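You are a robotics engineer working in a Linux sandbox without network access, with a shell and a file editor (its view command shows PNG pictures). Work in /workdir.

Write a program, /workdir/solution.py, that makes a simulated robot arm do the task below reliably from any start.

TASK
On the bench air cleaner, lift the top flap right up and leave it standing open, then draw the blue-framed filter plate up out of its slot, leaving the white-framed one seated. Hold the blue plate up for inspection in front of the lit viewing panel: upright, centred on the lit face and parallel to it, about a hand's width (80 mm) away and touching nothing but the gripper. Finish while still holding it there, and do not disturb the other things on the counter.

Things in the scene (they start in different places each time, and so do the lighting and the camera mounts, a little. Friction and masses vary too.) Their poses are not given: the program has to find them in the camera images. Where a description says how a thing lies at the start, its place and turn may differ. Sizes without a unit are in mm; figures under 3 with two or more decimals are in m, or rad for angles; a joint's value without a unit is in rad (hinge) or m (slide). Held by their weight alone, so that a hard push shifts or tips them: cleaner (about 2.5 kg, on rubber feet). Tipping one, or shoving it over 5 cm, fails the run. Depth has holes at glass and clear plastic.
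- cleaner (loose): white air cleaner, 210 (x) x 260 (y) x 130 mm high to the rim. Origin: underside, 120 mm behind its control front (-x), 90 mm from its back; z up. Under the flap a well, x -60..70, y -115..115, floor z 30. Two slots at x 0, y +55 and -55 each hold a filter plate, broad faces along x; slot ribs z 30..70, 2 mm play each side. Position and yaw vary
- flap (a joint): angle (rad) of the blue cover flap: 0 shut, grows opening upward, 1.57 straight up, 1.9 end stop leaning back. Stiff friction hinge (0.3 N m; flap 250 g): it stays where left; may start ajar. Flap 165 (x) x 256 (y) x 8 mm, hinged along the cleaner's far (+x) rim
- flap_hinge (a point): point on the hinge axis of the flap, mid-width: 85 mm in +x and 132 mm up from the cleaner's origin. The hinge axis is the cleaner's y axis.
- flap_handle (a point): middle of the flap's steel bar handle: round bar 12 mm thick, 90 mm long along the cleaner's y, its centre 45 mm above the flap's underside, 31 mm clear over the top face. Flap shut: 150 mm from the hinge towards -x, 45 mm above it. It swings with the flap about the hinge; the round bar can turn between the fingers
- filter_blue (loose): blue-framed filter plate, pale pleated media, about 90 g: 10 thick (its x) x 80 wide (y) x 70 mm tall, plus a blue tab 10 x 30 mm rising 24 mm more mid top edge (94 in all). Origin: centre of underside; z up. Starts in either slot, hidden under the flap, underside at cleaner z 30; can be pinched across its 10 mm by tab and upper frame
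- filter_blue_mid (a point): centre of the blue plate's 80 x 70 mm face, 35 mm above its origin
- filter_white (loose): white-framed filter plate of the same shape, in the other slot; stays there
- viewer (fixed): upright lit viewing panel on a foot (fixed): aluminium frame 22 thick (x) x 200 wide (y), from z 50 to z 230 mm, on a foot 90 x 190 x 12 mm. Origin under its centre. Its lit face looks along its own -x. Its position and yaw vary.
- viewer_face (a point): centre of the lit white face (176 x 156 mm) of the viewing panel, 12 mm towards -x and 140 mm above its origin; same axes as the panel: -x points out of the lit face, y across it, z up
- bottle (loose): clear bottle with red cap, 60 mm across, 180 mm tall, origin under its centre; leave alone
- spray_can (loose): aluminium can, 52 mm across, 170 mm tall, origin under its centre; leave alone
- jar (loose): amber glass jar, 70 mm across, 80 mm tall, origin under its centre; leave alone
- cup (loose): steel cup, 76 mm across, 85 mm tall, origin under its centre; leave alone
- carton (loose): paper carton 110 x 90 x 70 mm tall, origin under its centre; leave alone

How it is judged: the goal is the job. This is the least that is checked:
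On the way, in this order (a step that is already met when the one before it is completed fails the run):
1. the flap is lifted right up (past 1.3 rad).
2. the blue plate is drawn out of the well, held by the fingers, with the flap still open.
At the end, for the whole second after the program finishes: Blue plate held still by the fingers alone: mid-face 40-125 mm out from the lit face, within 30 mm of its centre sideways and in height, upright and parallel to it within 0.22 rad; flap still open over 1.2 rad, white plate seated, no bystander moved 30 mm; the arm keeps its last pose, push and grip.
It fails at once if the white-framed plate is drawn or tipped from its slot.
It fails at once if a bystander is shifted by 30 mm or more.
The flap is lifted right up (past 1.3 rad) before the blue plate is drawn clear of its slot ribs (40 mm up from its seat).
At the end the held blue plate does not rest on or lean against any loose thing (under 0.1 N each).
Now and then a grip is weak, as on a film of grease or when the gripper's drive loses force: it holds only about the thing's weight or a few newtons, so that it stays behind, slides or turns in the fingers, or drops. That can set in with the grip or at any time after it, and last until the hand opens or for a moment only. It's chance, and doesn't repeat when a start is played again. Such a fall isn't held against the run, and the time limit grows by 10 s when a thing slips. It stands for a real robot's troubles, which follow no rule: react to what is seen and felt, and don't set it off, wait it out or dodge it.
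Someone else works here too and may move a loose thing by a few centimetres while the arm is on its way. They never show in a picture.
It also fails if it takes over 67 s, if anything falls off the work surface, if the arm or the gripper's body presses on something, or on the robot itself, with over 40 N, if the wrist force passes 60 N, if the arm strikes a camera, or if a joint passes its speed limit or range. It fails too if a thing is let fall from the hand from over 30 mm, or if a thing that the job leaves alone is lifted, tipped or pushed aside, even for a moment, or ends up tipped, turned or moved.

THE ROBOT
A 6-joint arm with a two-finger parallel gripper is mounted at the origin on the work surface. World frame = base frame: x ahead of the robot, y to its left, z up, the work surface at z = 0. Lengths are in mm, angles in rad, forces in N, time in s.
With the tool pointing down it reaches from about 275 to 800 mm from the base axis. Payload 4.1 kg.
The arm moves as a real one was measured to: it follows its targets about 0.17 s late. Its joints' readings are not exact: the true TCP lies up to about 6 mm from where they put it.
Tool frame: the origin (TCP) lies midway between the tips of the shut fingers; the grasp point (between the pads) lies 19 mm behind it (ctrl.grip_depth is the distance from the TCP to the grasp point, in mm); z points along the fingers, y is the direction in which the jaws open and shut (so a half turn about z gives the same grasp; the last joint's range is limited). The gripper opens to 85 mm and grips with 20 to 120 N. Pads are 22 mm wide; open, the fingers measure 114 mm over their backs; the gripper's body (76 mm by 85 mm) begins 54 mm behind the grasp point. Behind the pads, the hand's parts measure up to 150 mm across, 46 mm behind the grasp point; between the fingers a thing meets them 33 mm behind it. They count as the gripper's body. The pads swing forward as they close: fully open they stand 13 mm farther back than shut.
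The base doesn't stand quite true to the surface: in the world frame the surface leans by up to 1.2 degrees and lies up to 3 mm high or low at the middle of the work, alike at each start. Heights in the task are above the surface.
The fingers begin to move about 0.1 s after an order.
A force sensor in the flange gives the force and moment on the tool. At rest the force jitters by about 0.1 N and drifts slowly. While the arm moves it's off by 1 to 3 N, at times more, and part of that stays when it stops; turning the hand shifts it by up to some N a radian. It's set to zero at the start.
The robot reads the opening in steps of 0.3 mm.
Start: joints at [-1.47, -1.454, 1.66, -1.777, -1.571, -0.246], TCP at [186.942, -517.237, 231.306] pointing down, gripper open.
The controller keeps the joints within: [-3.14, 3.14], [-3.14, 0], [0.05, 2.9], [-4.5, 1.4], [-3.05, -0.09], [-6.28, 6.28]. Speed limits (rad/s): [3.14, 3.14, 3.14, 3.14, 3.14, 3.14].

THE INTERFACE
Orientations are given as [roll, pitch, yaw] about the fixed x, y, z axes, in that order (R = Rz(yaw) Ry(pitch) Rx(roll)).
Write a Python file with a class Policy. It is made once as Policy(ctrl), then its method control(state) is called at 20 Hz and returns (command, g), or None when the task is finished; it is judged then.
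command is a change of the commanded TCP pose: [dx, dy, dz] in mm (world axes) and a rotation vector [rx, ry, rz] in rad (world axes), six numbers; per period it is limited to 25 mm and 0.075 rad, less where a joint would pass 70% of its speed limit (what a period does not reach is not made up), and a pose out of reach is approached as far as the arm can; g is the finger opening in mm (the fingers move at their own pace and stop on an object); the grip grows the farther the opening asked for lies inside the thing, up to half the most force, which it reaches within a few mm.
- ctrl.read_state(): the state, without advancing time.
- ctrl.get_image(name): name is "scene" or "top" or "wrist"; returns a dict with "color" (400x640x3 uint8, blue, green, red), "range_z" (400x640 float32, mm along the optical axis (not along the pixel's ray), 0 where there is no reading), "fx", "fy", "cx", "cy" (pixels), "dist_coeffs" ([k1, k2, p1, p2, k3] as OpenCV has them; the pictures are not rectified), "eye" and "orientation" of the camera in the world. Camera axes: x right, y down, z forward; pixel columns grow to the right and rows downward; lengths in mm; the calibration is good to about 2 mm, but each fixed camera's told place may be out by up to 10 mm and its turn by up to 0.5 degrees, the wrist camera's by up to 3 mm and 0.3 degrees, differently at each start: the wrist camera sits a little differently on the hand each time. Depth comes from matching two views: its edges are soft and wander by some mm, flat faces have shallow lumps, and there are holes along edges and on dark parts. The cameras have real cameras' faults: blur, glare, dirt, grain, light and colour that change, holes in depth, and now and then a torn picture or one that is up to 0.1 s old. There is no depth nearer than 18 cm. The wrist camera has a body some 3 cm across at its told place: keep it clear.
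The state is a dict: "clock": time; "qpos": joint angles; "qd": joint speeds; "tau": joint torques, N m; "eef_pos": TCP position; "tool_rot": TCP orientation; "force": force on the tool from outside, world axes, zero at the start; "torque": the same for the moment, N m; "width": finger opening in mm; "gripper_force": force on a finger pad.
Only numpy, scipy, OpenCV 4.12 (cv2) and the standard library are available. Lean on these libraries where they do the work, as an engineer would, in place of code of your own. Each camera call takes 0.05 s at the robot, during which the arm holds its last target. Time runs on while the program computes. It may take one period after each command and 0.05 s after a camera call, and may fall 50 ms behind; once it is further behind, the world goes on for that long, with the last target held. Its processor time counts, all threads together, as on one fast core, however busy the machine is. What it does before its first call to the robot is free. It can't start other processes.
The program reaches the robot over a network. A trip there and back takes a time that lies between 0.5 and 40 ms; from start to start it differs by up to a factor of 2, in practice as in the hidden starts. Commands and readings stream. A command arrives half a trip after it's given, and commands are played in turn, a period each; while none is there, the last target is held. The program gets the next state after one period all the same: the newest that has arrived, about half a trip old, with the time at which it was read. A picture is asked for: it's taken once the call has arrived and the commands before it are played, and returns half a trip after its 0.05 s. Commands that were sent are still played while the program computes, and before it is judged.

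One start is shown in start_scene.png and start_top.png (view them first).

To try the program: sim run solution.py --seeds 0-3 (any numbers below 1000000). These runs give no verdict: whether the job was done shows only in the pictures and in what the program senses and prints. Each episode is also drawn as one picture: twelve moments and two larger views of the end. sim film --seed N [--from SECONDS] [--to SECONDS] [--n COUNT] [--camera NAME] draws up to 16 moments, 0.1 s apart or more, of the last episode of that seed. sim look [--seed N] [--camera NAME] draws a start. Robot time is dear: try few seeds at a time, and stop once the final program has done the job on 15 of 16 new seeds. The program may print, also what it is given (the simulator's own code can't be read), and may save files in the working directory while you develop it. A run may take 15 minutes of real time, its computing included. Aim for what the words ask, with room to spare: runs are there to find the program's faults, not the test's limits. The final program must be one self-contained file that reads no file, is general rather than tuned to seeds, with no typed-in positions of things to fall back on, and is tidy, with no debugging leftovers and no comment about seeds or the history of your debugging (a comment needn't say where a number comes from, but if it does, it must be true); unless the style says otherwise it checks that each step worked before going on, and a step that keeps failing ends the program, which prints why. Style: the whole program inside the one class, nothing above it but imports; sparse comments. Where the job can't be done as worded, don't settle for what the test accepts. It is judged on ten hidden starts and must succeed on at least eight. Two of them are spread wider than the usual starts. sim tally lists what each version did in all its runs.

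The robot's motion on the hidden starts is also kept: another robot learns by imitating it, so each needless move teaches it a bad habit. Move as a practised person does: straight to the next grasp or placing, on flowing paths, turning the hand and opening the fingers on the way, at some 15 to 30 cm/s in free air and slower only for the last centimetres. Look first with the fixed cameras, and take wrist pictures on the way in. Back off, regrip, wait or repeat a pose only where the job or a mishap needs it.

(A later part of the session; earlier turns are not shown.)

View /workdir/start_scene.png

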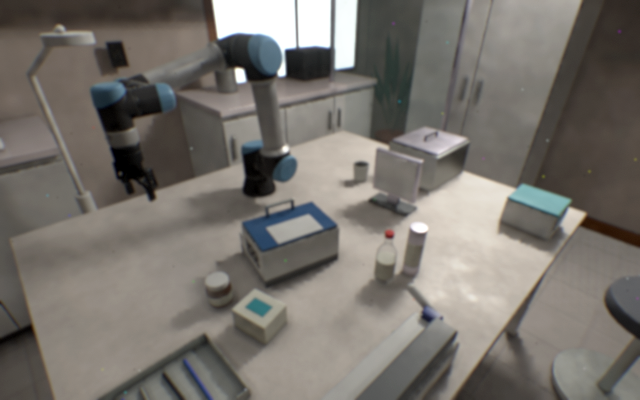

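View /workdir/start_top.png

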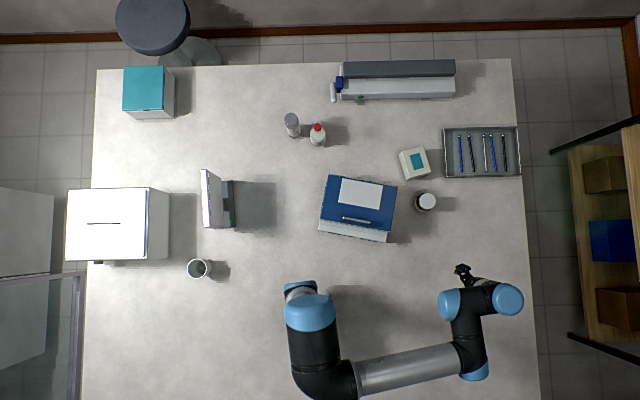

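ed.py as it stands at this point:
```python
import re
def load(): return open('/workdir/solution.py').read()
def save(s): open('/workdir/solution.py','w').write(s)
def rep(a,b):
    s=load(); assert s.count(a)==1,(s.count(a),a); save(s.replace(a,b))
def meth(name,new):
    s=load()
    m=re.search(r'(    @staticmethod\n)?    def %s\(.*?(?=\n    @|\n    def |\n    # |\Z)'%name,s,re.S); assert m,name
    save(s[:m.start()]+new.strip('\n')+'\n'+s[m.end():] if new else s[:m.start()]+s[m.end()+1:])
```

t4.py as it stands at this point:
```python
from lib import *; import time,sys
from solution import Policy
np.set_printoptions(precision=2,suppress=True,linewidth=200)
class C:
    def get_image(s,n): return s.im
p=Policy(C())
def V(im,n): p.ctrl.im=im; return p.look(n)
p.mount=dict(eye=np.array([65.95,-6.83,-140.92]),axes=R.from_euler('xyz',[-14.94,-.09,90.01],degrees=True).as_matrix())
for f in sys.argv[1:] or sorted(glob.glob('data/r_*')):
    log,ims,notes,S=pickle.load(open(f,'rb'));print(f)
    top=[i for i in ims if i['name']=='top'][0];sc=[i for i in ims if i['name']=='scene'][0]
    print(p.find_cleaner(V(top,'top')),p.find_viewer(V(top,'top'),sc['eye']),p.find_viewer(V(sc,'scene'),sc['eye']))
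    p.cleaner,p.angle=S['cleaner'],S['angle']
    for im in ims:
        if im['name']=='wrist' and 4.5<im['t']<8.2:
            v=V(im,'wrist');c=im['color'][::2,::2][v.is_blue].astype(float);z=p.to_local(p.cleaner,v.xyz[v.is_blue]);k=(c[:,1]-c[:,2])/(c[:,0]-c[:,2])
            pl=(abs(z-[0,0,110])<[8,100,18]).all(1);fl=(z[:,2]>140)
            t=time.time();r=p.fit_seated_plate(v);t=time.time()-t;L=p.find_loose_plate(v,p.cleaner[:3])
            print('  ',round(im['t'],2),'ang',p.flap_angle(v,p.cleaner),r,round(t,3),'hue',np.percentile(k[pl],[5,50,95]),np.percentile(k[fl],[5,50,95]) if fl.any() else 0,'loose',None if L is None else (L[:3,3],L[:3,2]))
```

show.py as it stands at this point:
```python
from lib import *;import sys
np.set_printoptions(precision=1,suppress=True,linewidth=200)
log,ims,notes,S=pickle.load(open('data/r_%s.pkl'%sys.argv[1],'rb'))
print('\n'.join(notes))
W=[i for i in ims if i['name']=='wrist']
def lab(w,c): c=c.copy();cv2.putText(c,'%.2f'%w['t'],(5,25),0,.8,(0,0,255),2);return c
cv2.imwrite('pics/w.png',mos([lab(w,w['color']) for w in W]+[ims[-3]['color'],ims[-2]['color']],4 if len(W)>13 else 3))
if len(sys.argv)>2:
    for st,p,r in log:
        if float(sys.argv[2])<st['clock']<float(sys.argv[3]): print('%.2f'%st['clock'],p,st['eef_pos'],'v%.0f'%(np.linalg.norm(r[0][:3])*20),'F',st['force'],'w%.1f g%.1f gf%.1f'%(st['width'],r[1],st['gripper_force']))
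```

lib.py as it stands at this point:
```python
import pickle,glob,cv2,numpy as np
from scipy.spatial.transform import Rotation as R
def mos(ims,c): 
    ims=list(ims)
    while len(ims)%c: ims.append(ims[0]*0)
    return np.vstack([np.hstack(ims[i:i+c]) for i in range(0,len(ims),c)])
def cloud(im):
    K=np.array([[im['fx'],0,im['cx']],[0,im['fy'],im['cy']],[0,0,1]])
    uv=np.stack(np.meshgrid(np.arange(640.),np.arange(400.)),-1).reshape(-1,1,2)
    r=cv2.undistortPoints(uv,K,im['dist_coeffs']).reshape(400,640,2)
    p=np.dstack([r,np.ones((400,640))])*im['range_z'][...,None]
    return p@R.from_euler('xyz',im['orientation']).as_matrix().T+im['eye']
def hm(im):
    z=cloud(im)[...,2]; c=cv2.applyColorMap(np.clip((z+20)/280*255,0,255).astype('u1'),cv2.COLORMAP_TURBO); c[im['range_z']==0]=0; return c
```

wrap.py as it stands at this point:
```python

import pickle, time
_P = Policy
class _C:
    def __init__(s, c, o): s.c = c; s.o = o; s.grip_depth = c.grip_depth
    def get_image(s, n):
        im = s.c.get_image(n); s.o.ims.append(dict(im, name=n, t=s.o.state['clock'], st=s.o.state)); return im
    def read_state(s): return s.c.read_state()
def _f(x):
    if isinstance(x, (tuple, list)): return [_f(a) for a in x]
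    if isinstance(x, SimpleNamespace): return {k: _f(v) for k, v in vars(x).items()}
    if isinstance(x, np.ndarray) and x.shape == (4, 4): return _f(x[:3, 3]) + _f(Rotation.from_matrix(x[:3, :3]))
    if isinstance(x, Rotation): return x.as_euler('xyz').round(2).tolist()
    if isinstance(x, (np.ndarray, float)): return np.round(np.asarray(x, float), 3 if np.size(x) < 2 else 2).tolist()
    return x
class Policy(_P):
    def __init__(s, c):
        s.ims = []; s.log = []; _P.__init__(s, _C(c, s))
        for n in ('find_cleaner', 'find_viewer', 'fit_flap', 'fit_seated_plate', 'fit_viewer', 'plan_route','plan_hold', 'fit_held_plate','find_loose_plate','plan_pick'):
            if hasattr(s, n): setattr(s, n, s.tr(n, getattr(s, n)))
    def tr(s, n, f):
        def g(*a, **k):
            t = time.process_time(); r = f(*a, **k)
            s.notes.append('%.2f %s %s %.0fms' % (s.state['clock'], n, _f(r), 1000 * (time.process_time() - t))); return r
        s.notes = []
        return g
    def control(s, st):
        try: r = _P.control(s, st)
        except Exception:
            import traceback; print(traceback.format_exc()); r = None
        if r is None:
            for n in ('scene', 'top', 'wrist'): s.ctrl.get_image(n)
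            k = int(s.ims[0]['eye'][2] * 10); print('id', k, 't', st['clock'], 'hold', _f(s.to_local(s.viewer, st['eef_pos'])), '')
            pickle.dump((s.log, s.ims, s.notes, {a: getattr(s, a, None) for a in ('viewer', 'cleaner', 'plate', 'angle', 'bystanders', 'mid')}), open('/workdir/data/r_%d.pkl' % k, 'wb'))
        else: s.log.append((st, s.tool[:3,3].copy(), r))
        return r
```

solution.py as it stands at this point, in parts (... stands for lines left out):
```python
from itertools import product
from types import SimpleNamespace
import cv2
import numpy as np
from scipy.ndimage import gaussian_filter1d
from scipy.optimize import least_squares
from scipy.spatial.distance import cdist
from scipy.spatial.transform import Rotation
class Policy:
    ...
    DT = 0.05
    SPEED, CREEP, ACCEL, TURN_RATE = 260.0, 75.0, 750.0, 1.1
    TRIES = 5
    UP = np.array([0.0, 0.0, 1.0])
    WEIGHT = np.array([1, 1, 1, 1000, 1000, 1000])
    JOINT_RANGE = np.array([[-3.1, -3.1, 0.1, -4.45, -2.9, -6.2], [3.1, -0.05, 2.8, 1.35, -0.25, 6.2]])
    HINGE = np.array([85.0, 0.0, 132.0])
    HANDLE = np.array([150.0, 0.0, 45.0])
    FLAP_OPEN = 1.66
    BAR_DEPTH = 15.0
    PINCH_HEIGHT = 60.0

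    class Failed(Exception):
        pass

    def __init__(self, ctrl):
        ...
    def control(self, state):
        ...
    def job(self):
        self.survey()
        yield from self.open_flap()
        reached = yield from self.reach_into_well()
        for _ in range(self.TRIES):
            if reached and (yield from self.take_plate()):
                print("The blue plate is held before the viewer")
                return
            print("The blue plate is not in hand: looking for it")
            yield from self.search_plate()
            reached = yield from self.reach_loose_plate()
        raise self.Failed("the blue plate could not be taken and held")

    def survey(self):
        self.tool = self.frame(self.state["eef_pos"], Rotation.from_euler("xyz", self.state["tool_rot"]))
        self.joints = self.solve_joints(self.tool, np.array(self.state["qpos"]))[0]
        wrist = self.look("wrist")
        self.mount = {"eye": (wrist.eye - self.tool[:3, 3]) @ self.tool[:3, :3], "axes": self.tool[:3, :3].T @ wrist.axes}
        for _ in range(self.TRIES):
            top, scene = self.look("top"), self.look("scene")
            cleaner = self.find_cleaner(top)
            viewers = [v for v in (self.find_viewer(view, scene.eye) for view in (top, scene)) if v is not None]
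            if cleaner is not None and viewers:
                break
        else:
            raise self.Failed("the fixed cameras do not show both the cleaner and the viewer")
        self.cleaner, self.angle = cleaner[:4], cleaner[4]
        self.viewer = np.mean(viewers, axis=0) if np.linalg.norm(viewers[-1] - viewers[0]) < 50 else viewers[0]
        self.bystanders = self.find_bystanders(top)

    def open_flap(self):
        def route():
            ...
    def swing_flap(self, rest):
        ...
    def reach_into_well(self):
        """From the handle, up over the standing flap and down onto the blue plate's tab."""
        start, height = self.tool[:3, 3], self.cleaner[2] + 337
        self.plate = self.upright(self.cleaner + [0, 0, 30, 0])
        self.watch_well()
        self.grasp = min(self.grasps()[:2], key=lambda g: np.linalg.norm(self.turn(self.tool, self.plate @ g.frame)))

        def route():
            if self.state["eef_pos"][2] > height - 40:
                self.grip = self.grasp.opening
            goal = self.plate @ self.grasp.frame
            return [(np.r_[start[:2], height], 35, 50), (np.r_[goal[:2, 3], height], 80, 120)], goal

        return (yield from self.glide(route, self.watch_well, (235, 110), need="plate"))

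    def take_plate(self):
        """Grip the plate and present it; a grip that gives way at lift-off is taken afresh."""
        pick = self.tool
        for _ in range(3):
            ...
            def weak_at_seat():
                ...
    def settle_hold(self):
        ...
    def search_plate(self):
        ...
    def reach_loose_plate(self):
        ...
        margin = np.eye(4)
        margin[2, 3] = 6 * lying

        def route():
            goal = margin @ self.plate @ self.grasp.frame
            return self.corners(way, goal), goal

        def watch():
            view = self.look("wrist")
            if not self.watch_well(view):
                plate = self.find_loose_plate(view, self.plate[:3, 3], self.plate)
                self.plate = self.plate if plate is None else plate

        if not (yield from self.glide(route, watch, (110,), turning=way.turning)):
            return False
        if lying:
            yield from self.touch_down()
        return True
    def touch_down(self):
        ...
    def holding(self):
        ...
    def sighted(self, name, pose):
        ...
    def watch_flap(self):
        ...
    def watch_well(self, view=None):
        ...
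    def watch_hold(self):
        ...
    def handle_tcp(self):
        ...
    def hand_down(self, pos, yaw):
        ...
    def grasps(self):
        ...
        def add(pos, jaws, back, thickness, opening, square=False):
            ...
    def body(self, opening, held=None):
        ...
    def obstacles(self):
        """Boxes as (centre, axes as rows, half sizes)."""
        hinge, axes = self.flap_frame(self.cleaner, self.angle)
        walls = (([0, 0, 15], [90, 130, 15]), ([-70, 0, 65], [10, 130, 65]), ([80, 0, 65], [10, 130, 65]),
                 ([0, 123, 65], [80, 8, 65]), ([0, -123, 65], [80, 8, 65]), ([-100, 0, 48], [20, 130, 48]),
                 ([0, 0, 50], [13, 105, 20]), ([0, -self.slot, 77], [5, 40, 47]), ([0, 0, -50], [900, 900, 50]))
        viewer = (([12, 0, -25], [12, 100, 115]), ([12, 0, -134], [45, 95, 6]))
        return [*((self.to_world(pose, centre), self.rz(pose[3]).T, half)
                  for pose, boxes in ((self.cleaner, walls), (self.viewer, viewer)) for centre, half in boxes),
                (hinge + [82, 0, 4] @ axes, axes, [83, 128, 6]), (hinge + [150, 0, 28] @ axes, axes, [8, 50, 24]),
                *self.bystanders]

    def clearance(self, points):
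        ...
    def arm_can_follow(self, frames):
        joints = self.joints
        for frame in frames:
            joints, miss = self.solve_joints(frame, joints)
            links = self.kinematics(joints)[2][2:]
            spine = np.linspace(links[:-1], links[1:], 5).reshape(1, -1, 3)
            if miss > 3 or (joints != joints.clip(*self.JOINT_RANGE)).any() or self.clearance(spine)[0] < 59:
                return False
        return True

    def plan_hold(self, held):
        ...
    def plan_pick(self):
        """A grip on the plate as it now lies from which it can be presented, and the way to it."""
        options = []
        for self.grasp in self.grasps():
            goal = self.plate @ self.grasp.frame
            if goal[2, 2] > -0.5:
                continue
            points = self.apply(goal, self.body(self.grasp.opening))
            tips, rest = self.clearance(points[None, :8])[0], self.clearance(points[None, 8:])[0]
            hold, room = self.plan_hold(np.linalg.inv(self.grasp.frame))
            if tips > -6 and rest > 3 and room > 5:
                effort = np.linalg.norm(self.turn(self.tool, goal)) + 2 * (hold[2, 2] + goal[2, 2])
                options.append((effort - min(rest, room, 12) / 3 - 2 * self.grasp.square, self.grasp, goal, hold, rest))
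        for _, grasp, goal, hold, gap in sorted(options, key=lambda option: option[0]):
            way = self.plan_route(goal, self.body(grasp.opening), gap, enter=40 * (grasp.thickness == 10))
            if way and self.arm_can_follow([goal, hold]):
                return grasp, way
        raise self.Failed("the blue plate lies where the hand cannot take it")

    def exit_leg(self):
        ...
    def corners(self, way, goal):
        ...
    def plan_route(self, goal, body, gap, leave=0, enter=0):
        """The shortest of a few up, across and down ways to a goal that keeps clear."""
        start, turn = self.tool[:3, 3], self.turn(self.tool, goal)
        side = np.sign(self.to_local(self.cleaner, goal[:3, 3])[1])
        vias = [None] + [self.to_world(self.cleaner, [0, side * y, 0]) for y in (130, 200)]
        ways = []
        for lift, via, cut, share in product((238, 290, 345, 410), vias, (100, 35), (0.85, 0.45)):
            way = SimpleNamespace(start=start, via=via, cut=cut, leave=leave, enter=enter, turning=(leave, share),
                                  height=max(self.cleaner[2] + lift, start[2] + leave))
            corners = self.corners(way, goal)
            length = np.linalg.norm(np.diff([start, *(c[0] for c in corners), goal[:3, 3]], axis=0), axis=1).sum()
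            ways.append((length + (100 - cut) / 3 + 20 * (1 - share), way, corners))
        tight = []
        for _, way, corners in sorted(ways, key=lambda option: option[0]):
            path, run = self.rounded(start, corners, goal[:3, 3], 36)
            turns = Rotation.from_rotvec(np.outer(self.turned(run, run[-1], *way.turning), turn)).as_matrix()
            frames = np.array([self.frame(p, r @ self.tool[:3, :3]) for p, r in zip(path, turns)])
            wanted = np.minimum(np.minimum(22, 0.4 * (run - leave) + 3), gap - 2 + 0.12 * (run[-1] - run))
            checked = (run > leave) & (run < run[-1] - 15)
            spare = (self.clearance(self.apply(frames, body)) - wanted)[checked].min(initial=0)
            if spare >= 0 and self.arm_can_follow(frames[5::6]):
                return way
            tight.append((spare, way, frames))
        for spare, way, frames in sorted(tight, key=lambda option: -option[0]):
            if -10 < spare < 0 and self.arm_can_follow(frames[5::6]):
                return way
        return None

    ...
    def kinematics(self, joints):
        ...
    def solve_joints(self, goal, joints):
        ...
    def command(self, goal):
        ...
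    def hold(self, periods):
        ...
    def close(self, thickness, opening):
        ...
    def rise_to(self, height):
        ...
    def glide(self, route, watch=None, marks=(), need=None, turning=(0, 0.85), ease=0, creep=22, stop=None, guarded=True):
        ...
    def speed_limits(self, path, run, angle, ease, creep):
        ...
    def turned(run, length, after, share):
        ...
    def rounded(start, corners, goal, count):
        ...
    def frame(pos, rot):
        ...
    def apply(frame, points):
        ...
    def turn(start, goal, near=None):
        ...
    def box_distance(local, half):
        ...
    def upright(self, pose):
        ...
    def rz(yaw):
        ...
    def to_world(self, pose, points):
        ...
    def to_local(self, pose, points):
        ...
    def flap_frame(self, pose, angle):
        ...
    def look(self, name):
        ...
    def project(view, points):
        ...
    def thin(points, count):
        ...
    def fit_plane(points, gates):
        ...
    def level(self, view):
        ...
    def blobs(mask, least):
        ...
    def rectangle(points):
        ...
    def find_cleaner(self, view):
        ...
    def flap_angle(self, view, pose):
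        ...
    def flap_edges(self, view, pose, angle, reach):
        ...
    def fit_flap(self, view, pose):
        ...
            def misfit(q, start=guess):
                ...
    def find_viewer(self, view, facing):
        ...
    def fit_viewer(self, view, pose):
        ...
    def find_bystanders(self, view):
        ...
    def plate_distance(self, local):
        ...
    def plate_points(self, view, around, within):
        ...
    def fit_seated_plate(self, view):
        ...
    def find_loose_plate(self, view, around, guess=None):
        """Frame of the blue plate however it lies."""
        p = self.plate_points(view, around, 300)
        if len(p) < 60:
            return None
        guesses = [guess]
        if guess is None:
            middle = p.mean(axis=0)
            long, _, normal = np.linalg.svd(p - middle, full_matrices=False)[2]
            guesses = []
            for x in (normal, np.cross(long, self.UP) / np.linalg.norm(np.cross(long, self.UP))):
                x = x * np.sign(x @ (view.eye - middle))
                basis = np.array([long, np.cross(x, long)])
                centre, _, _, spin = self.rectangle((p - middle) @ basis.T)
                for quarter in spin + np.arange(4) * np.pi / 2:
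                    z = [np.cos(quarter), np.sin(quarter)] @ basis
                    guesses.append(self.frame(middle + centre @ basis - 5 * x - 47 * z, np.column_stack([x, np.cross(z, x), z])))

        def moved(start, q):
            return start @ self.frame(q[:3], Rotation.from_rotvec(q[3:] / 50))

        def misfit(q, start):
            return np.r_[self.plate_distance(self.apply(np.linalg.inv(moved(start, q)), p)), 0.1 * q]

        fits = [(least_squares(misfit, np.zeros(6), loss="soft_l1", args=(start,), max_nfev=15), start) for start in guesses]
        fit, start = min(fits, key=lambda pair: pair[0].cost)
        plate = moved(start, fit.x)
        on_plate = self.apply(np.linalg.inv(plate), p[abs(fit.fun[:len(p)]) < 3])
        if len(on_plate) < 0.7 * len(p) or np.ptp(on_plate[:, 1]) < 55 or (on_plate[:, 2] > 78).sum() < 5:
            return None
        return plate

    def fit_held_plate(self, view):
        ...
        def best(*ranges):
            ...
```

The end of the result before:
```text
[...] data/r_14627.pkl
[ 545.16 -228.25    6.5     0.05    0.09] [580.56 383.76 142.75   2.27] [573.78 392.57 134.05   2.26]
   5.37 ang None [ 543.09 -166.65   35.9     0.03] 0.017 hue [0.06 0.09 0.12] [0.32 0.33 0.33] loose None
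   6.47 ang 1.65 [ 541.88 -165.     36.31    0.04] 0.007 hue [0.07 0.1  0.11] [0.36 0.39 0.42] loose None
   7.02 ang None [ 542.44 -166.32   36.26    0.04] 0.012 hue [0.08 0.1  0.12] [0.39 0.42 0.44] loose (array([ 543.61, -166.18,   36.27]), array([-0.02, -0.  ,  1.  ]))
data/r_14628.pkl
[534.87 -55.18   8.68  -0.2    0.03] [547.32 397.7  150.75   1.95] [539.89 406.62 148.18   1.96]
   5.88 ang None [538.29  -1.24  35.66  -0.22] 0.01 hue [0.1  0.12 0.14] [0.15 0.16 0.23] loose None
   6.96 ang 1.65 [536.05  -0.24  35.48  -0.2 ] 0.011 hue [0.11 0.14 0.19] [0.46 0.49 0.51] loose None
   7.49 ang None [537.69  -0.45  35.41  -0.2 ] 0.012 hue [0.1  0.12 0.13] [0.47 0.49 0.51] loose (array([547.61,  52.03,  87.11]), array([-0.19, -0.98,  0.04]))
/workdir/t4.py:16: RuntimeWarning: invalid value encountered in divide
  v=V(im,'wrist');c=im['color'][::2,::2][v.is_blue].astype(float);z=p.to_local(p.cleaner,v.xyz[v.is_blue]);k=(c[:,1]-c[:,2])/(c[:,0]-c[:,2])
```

```bash
cd /workdir; python3 - <<'E'
from ed import *
rep('''        fit, start = min(fits, key=lambda pair: pair[0].cost)
        plate = moved(start, fit.x)
''','''        fit, start = min(fits, key=lambda pair: pair[0].cost / len(p) + 3 * seen_through(moved(pair[1], pair[0].x)))
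        plate = moved(start, fit.x)
''')
rep('''        fits = [(least_squares(misfit''','''        def seen_through(plate):
            points = self.apply(plate, [*product((0,), (-35, -18, 0, 18, 35), (5, 35, 65)), *product((0,), (-9, 0, 9), (80, 89))])
            u, v = self.project(view, points)
            depth = cv2.remap(view.depth, u / 2, v / 2, cv2.INTER_NEAREST).ravel()
            return np.mean(depth > (points - view.eye) @ view.axes[:, 2] + 14)

        fits = [(least_squares(misfit''')
rep('''(on_plate[:, 2] > 78).sum() < 5:
            return None
        return plate''','''(on_plate[:, 2] > 78).sum() < 5:
            return None
        return plate if seen_through(plate) < 0.25 else None''')
rep('''        yield from self.open_flap()
        reached = yield from self.reach_into_well()
''','''        for _ in range(self.TRIES):
            yield from self.open_flap()
            reached = yield from self.reach_into_well()
            if self.angle > self.FLAP_CLEAR:
                break
            print("The flap does not stand clear of the well: lifting it further")
            yield from self.rise_to(self.cleaner[2] + 340)
        else:
            raise self.Failed("the flap does not stay open")
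''')
rep("    FLAP_OPEN = 1.66\n","    FLAP_OPEN, FLAP_CLEAR = 1.66, 1.5\n")
rep('''        return (yield from self.glide(route, self.watch_well, (235, 110), need="plate"))''','''        def watch():
            view = self.look("wrist")
            self.watch_well(view)
            self.angle = self.flap_angle(view, self.cleaner) or self.angle

        return (yield from self.glide(route, watch, (245, 110), need="plate", stop=lambda: self.angle <= self.FLAP_CLEAR))''')
rep("        self.watch_well()\n","        self.watch_well(self.look(\"wrist\"))\n")
meth('watch_well','''
    def watch_well(self, view):
        """Follow the seated plate, and the cleaner with it; False if the plate is not seen in its slot."""
        found = self.fit_seated_plate(view)
        if found is not None and self.sightings["plate"] and np.linalg.norm(found[:2] - self.plate[:2, 3]) > 10:
            self.sighted("plate", found)
            found = self.fit_seated_plate(self.look("wrist"))
        if found is None:
            return False
        found = self.sighted("plate", found)
        self.plate = self.upright(found)
        self.slot = np.copysign(55, self.to_local(self.cleaner, found[:3])[1])
        origin = self.to_world(found, [0, -self.slot, 0])[:2]
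        if np.linalg.norm(origin - self.cleaner[:2]) > 9:
            self.cleaner = np.r_[origin, self.cleaner[2], found[3]]
        return True
''')
s=open('wrap.py').read()
s=s.replace("        if r is None:\n","""        if r is not None and INJ:
            k = int(s.ims[1]['eye'][2] * 10) if len(s.ims) > 1 else 0
            if k in INJ:
                what, delay, n, g = INJ[k]
                on = st['gripper_force'] > (40 if what == 'plate' else 10)
                if on and not hasattr(s, 't0'): s.t0 = st['clock']; s.left = n
                if hasattr(s, 't0') and st['clock'] > s.t0 + delay and s.left > 0: s.left -= 1; r = (r[0], g)
        if r is None:
""").replace("s.ims[0]['eye']","s.ims[1]['eye']")
open('wrap.py','w').write(s)
E
cat > dev.sh <<'E'
(cat solution.py; echo "INJ = {$2}"; cat wrap.py) > dev.py; sim run dev.py --seeds $1
E
OMP_NUM_THREADS=1 python3 t4.py 2>&1 | grep -o 'loose.*'
sh dev.sh 2,3,7,8 "14628:('plate',1.9,4,14),14627:('plate',1.6,2,10.3)"
```

```text
loose None
loose None
loose None
loose None
loose (array([532.21,  34.09,  87.14]), array([-0.12, -0.99,  0.04]))
loose None
loose None
loose None
loose (array([500.69, -93.53,  33.43]), array([ 0., -0.,  1.]))
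loose None
loose None
loose None
loose None
loose None
loose (array([576.15, -48.12,  86.3 ]), array([-0.12,  0.99,  0.06]))
loose None
loose (array([ 508.88, -129.85,   87.29]), array([-0.2 ,  0.98,  0.02]))
loose (array([493.61, -53.8 , 105.79]), array([ 0.19, -0.88, -0.44]))
loose None
loose None
loose (array([ 541.5 , -179.53,   84.06]), array([-0.2 , -0.98,  0.02]))
loose None
loose None
loose None
loose (array([ 543.61, -166.18,   36.27]), array([-0.02, -0.  ,  1.  ]))
loose None
loose None
loose (array([547.61,  52.03,  87.11]), array([-0.19, -0.98,  0.04]))
seed 2: ran (15.96 s, 2.52 s of it while the program computed)
  peaks (forces smoothed over 0.04 s; joint_speed as a share of its limit): {'wrist_N': 18.83, 'joint_speed': 0.51}
  printed:
    The blue plate is not in hand: looking for it
    Stopped at 12.1 s: the blue plate lies where the hand cannot take it
    id 14628 t 12.0667 hold [-80.29, 0.12, 125.75] 
seed 3: ran (13.12 s, 0.78 s of it while the program computed)
  peaks (forces smoothed over 0.04 s; joint_speed as a share of its limit): {'wrist_N': 21.8, 'joint_speed': 0.38}
  printed:
    The blue plate is not in hand: looking for it
    Stopped at 10.9 s: the blue plate lies where the hand cannot take it
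    id 14627 t 10.875 hold [-219.93, 164.48, 138.39] 
seed 7: ran (13.62 s, 0.23 s of it while the program computed)
  peaks (forces smoothed over 0.04 s; joint_speed as a share of its limit): {'wrist_N': 19.21, 'joint_speed': 0.51}
  printed:
    The blue plate is held before the viewer
    id 14381 t 12.0417 hold [-80.18, 0.14, 25.02] 
seed 8: ran (14.07 s, 0.19 s of it while the program computed)
  peaks (forces smoothed over 0.04 s; joint_speed as a share of its limit): {'wrist_N': 18.5, 'joint_speed': 0.46}
  printed:
    The blue plate is held before the viewer
    id 14521 t 12.4917 hold [-79.85, -0.03, 25.12] 
seed 2 drawn, picture: /workdir/pics/film_23_2.png
seed 3 drawn, picture: /workdir/pics/film_23_3.png
seed 7 drawn, picture: /workdir/pics/film_23_7.png
seed 8 drawn, picture: /workdir/pics/film_23_8.png
4 run
```

```bash
cd /workdir; python3 show.py 14627 | tail -22; cp pics/w.png pics/w0.png;  python3 show.py 14628 | tail -30; python3 -c "
from lib import *
o=[]
for k in (14628,14627):
    log,ims,notes,S=pickle.load(open('data/r_%s.pkl'%k,'rb'));o+=[i['color'] for i in ims[-4:-1]]
cv2.imwrite('pics/a.png',mos(o,3))"
```

View /workdir/pics/a.png

```text
0.00 fit_viewer [580.39, 384.71, 142.94, 2.26] 4ms
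0.00 find_viewer [580.39, 384.71, 142.94, 2.26] 100ms
0.00 fit_viewer [572.57, 393.2, 134.14, 2.27] 8ms
0.00 find_viewer [572.57, 393.2, 134.14, 2.27] 89ms
1.77 fit_flap [544.32, -222.76, 7.7, 0.04, 0.07] 28ms
1.77 fit_flap [544.8, -223.16, 7.44, 0.04, 0.07] 16ms
2.15 fit_flap [544.23, -223.4, 7.57, 0.04, 0.07] 28ms
2.45 fit_flap [544.54, -222.14, 7.39, 0.04, 0.07] 28ms
5.45 fit_seated_plate [543.26, -166.38, 35.79, 0.05] 12ms
6.49 fit_seated_plate [541.68, -165.7, 36.17, 0.06] 12ms
7.08 fit_seated_plate [541.85, -166.08, 36.34, 0.03] 16ms
8.18 plan_hold [[627.64, 327.46, 163.54, 3.14, 0.0, -2.45], 25.91] 4ms
8.18 plan_route {'start': [541.85, -166.08, 96.17], 'via': None, 'cut': 100, 'leave': 109.333, 'enter': 0, 'turning': [109.333, 0.85], 'height': 245.507} 24ms
10.88 fit_seated_plate None 0ms
10.88 find_loose_plate [690.18, 211.52, 12.36, 2.36, -1.56, 3.06] 217ms
10.88 plan_hold [[630.69, 323.79, 181.52, 3.14, -0.72, 2.26], 60.0] 4ms
10.88 plan_hold [[630.69, 323.79, 181.52, -3.14, 0.72, -0.88], 60.0] 0ms
10.88 plan_hold [[629.38, 325.37, 182.02, 3.14, -0.97, 2.26], 60.0] 4ms
10.88 plan_hold [[629.38, 325.37, 182.02, 3.14, 0.97, -0.88], 60.0] 1ms
10.88 plan_hold [[627.82, 327.25, 182.36, 3.14, -1.22, 2.26], 60.0] 4ms
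10.88 plan_hold [[627.82, 327.25, 182.36, 3.14, 1.22, -0.88], 60.0] 4ms
10.88 plan_route None 818ms
0.00 find_viewer [539.82, 407.12, 147.89, 1.97] 112ms
2.33 fit_flap [524.1, -55.29, 5.36, -0.21, 0.02] 36ms
2.33 fit_flap [524.95, -55.6, 5.19, -0.21, 0.02] 26ms
2.68 fit_flap [524.37, -55.88, 5.77, -0.2, 0.02] 20ms
2.92 fit_flap [524.7, -55.71, 5.83, -0.21, 0.02] 26ms
5.95 fit_seated_plate [535.84, -0.68, 35.42, -0.22] 12ms
6.98 fit_seated_plate [533.95, -0.19, 35.65, -0.2] 8ms
7.57 fit_seated_plate [534.93, 0.05, 35.42, -0.21] 16ms
8.60 plan_hold [[573.82, 328.06, 174.31, -3.14, 0.0, -2.75], 25.91] 4ms
8.60 plan_route {'start': [534.93, -0.19, 95.42], 'via': None, 'cut': 100, 'leave': 108.141, 'enter': 0, 'turning': [108.141, 0.85], 'height': 243.565} 24ms
10.25 fit_viewer [541.77, 397.88, 149.31, 1.95] 4ms
10.25 fit_held_plate [-0.0, -0.0, 60.0, 3.14, 0.0, -1.57] 29ms
10.25 plan_hold [[571.62, 323.66, 174.31, -3.14, 0.0, -2.76], 25.91] 4ms
10.58 fit_viewer [541.57, 398.37, 149.31, 1.96] 8ms
10.58 fit_held_plate [-0.0, -0.0, 60.0, 3.14, 0.0, -1.57] 20ms
10.58 plan_hold [[571.89, 324.05, 174.31, -3.14, 0.0, -2.75], 25.91] 4ms
12.07 fit_seated_plate None 0ms
12.07 find_loose_plate [491.09, 335.24, 26.31, 2.37, -1.38, -2.01] 207ms
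12.07 plan_hold [[573.69, 319.64, 192.29, 3.14, -0.72, 1.96], 60.0] 0ms
12.07 plan_hold [[573.69, 319.64, 192.29, 3.14, 0.72, -1.18], 60.0] 0ms
12.07 plan_hold [[572.92, 321.54, 192.79, 3.14, -0.97, 1.96], 60.0] 0ms
12.07 plan_hold [[572.92, 321.54, 192.79, 3.14, 0.97, -1.18], 50.019] 0ms
12.07 plan_hold [[572.0, 323.8, 193.13, 3.14, -1.22, 1.96], 34.347] 4ms
12.07 plan_hold [[572.0, 323.8, 193.13, 3.14, 1.22, -1.18], 34.347] 1ms
12.07 plan_route None 722ms
12.07 plan_route None 645ms
12.07 plan_route None 598ms
12.07 plan_route None 632ms
12.07 plan_route None 705ms
12.07 plan_route None 788ms
```

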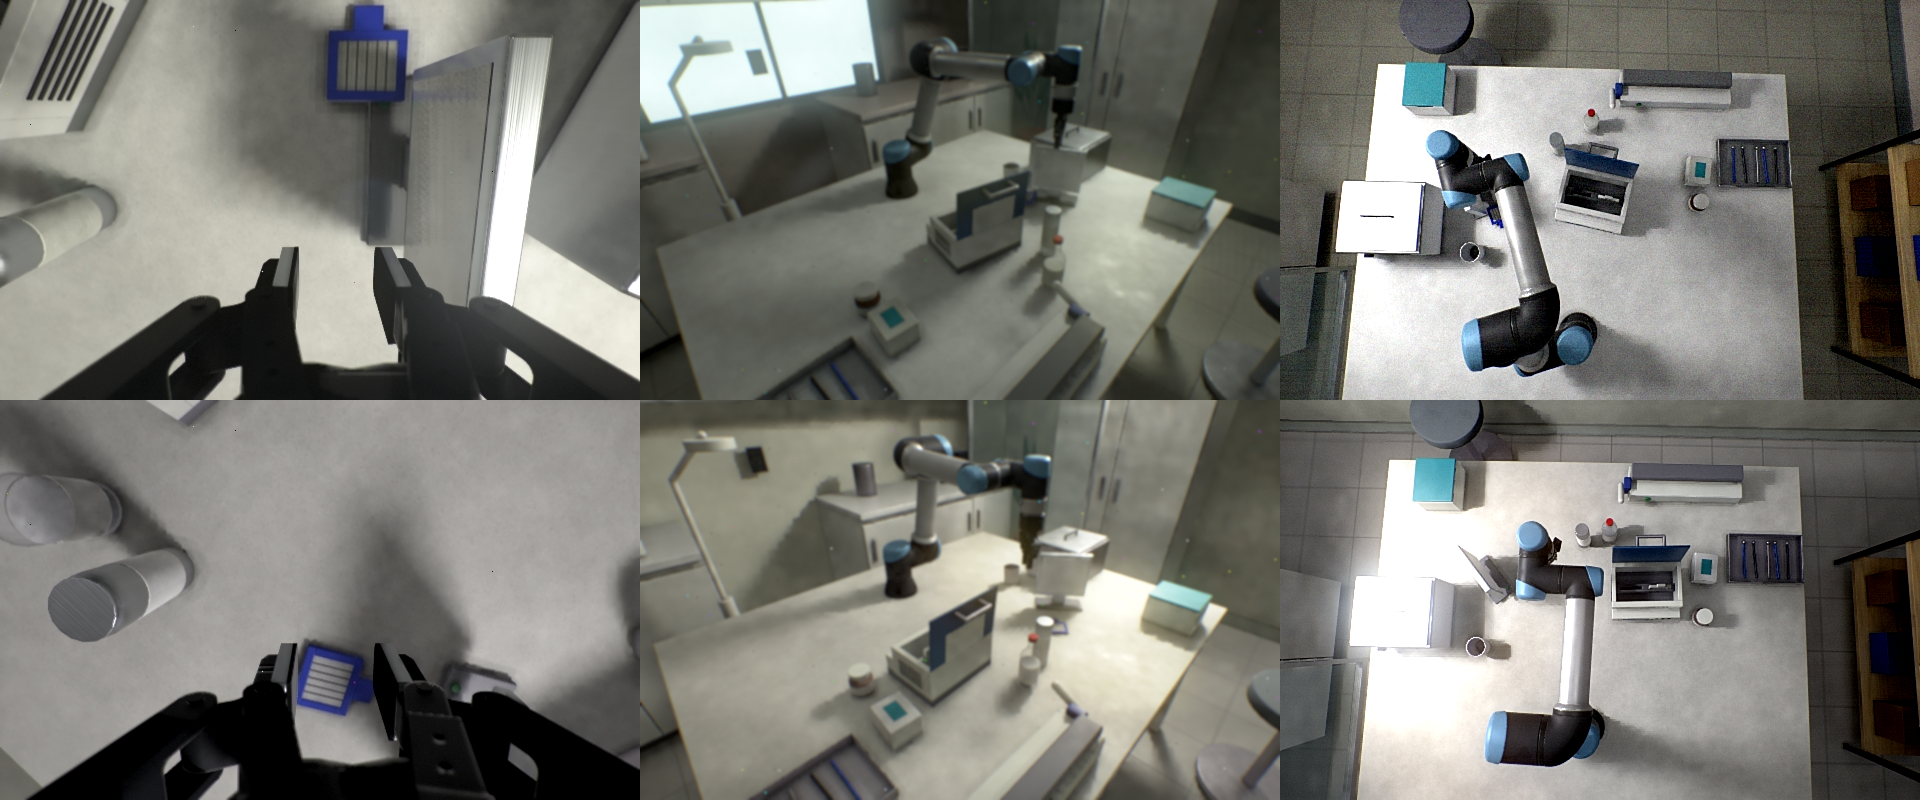

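```bash
cd /workdir; python3 - <<'E'
from ed import *
rep("self.grasp, goal, hold, rest))","self.grasp, goal, hold, min(tips, rest)))")
E
cat > t5.py <<'E'
from lib import *; import time,sys,collections
from solution import Policy
np.set_printoptions(precision=2,suppress=True,linewidth=200)
rng=np.random.default_rng(0);cnt=collections.Counter();T=[]
for f in sorted(glob.glob('data/r_*'))[:9]:
    log,ims,notes,S=pickle.load(open(f,'rb'))
    p=Policy(None);p.mount=dict(eye=np.array([65.95,-6.83,-140.92]),axes=R.from_euler('xyz',[-14.94,-.09,90.01],degrees=True).as_matrix())
    p.cleaner,p.angle,p.viewer,p.bystanders=S['cleaner'],S['angle'],S['viewer'],S['bystanders'];p.slot=55
    row=''
    for k in range(40):
        if len(row)>=8:break
        a=p.to_world(p.cleaner,[0,130,0]);b=p.to_world(p.viewer,[-80,0,0]);c=a+(b-a)*rng.uniform(.3,1.1)+rng.normal(0,35,3);c[2]=p.cleaner[2]+5
        rot=R.from_euler('ZY',[rng.uniform(0,6.3),np.pi/2]);p.plate=p.frame(c-rot.apply([0,0,35]),rot)
        pts=p.apply(p.plate,[(-4,y,z) for y in(-40,40) for z in(0,70)]+[(-4,0,94)])
        if p.clearance(pts[None])[0]<8: continue
        p.tool=p.frame(np.r_[c[:2],270],R.from_euler('xyz',[np.pi,0,-2.3]));p.joints=p.solve_joints(p.tool,np.array([.2,-1.1,1.3,-1.7,-1.57,2.5]))[0]
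        t=time.time()
        try:
            g,w=p.plan_pick();p.grasp=g;p.tool=p.plate@g.frame;p.joints=p.solve_joints(p.tool,p.joints)[0];p.held=np.linalg.inv(g.frame)
            h,gap=p.plan_hold(p.held);w=p.plan_route(h,p.body(g.thickness,p.held),gap,leave=p.exit_leg());r=str(int(np.arcsin(-g.frame[2,2])*10+.01)) if w else 'c'
        except p.Failed: r='x'
        T.append(time.time()-t);row+=r;cnt[r]+=1
    print(f,row)
print(cnt,np.percentile(T,[50,90,100]))
E
OMP_NUM_THREADS=1 python3 t5.py
```

```text
data/r_14350.pkl 
data/r_14381.pkl xxxxxxxx
data/r_14435.pkl 33xxxxxx
data/r_14485.pkl xxxxxxxx
data/r_14521.pkl 
data/r_14531.pkl xxx6xxxx
data/r_14547.pkl x6xxxxcx
data/r_14627.pkl 6x33x6x6
data/r_14628.pkl x66xx6xx
Counter({'x': 43, '6': 8, '3': 4, 'c': 1}) [0.08 1.85 4.19]
```

```bash
cd /workdir; sed -e 's/^            if tips > -6 and rest/            print("  g", round(-self.grasp.frame[2,2],2), "cam", goal[2,0].round(1), round(tips,1), round(rest,1), round(room,1))\n&/' -e 's/^            if miss > 3 or/            if miss > 3 or (joints != joints.clip(*self.JOINT_RANGE)).any() or self.clearance(spine)[0] < 59: self.why=(round(miss,1), joints.round(1), self.clearance(spine)[0].round())\n&/' -e 's/^        for spare, way, frames in sorted(tight/        print("   route", max(t[0] for t in tight), getattr(self,"why",0)); self.why=0\n&/' solution.py > dbg.py; sed -e 's/from solution/from dbg/' -e 's/\[:9\]/[1:2]/' -e 's/        t=time.time()$/        t=time.time();print("plate",p.to_local(p.viewer,c),p.to_local(p.cleaner,c),p.plate[:3,2])/' t5.py > t6.py; OMP_NUM_THREADS=1 python3 t6.py
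```

```text
plate [ -88.55    8.6  -136.56] [-23.78 292.08   5.  ] [ 0.4  -0.92  0.  ]
  g 0.75 cam 0.8 1.5 -2.8 32.8
  g 0.75 cam -0.8 1.5 -9.8 44.0
  g 0.56 cam 0.6 1.5 -7.1 22.8
  g 0.56 cam -0.6 1.5 -7.1 22.8
  g 0.34 cam 0.3 1.5 21.5 15.8
  g 0.34 cam -0.3 1.5 0.9 15.8
plate [-165.35   27.42 -136.56] [ -6.33 214.95   5.  ] [-0.12 -0.99  0.  ]
  g 0.75 cam 0.8 1.5 -8.6 32.8
  g 0.75 cam -0.8 1.5 -8.6 44.0
  g 0.56 cam 0.6 1.5 -8.4 22.8
  g 0.56 cam -0.6 1.5 -8.4 22.8
  g 0.34 cam 0.3 1.5 -8.2 15.8
  g 0.34 cam -0.3 1.5 -8.2 15.8
plate [-176.27   54.98 -136.56] [-26.11 192.87   5.  ] [-0.89  0.46  0.  ]
  g 0.75 cam 0.8 1.5 17.3 32.8
  g 0.75 cam -0.8 1.5 17.3 44.0
  g 0.56 cam 0.6 1.5 18.8 22.8
  g 0.56 cam -0.6 1.5 18.8 22.8
  g 0.34 cam 0.3 1.5 10.7 15.8
  g 0.34 cam -0.3 1.5 10.7 15.8
   route -10.726990084352918 (np.float64(0.1), array([-0. , -1.1,  1.6, -1.5, -0.7,  4.1]), np.float64(46.0))
plate [-166.81   58.42 -136.56] [-33.42 199.81   5.  ] [-0.58 -0.82  0.  ]
  g 0.75 cam 0.8 0.9 -8.9 32.8
  g 0.75 cam -0.8 0.9 -16.9 44.0
  g 0.56 cam 0.6 0.8 -8.8 22.8
  g 0.56 cam -0.6 0.8 -18.5 22.8
  g 0.34 cam 0.3 1.5 -7.7 15.8
  g 0.34 cam -0.3 1.5 -7.7 15.8
plate [-107.45   17.63 -136.56] [-23.42 271.13   5.  ] [-0.99 -0.17  0.  ]
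  g 0.75 cam 0.8 1.5 16.3 32.8
  g 0.75 cam -0.8 1.5 16.3 44.0
  g 0.56 cam 0.6 1.5 21.3 22.8
  g 0.56 cam -0.6 1.5 21.3 22.8
  g 0.34 cam 0.3 1.5 24.0 15.8
  g 0.34 cam -0.3 1.5 24.0 15.8
plate [-151.18   50.11 -136.56] [-32.96 217.5    5.  ] [-0.63  0.78  0.  ]
  g 0.75 cam 0.8 1.5 -9.6 32.8
  g 0.75 cam -0.8 1.5 -9.6 44.0
  g 0.56 cam 0.6 1.5 -3.9 22.8
  g 0.56 cam -0.6 1.5 -3.9 22.8
  g 0.34 cam 0.3 1.5 -9.4 15.8
  g 0.34 cam -0.3 1.5 -9.4 15.8
plate [ -92.13  -50.76 -136.56] [ 30.92 315.38   5.  ] [-0.78  0.62  0.  ]
  g 0.75 cam 0.8 -4.1 -11.5 32.8
  g 0.75 cam -0.8 -4.1 -11.2 44.0
  g 0.56 cam 0.6 -2.2 -9.4 22.8
  g 0.56 cam -0.6 -2.2 -9.4 22.8
  g 0.34 cam 0.3 -0.8 -10.4 15.8
  g 0.34 cam -0.3 -0.8 -10.4 15.8
plate [-156.91   12.58 -136.56] [  3.18 229.14   5.  ] [0.95 0.32 0.  ]
  g 0.75 cam 0.8 1.5 17.3 32.8
  g 0.75 cam -0.8 1.5 17.3 44.0
  g 0.56 cam 0.6 1.5 21.3 22.8
  g 0.56 cam -0.6 1.5 21.3 22.8
  g 0.34 cam 0.3 1.5 24.0 15.8
  g 0.34 cam -0.3 1.5 24.0 15.8
   route 0.0 (np.float64(16.9), array([ 0.2, -0.8,  0.2, -0.5, -1.7,  2.9]), np.float64(60.0))
   route 0.0 (np.float64(0.2), array([ 0.2, -0.8,  1.2, -1.7, -1.6,  3.1]), np.float64(12.0))
   route 0.0 (np.float64(51.2), array([ 0.2, -0.8,  0.2, -0.4, -1.7,  2.9]), np.float64(60.0))
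   route 0.0 (np.float64(58.7), array([ 0.1, -0.7,  0.2, -0.3, -1.5,  0.4]), np.float64(60.0))
   route 0.0 (np.float64(24.4), array([ 0.1, -0.8,  0.2, -0.4, -1.5,  0.4]), np.float64(60.0))
   route 0.0 (np.float64(0.2), array([ 0.2, -0.8,  1.2, -1.7, -1.6, -0.1]), np.float64(12.0))
data/r_14381.pkl xxcx8xxx
Counter({'x': 6, 'c': 1, '8': 1}) [0.05 1.87 5.73]
```

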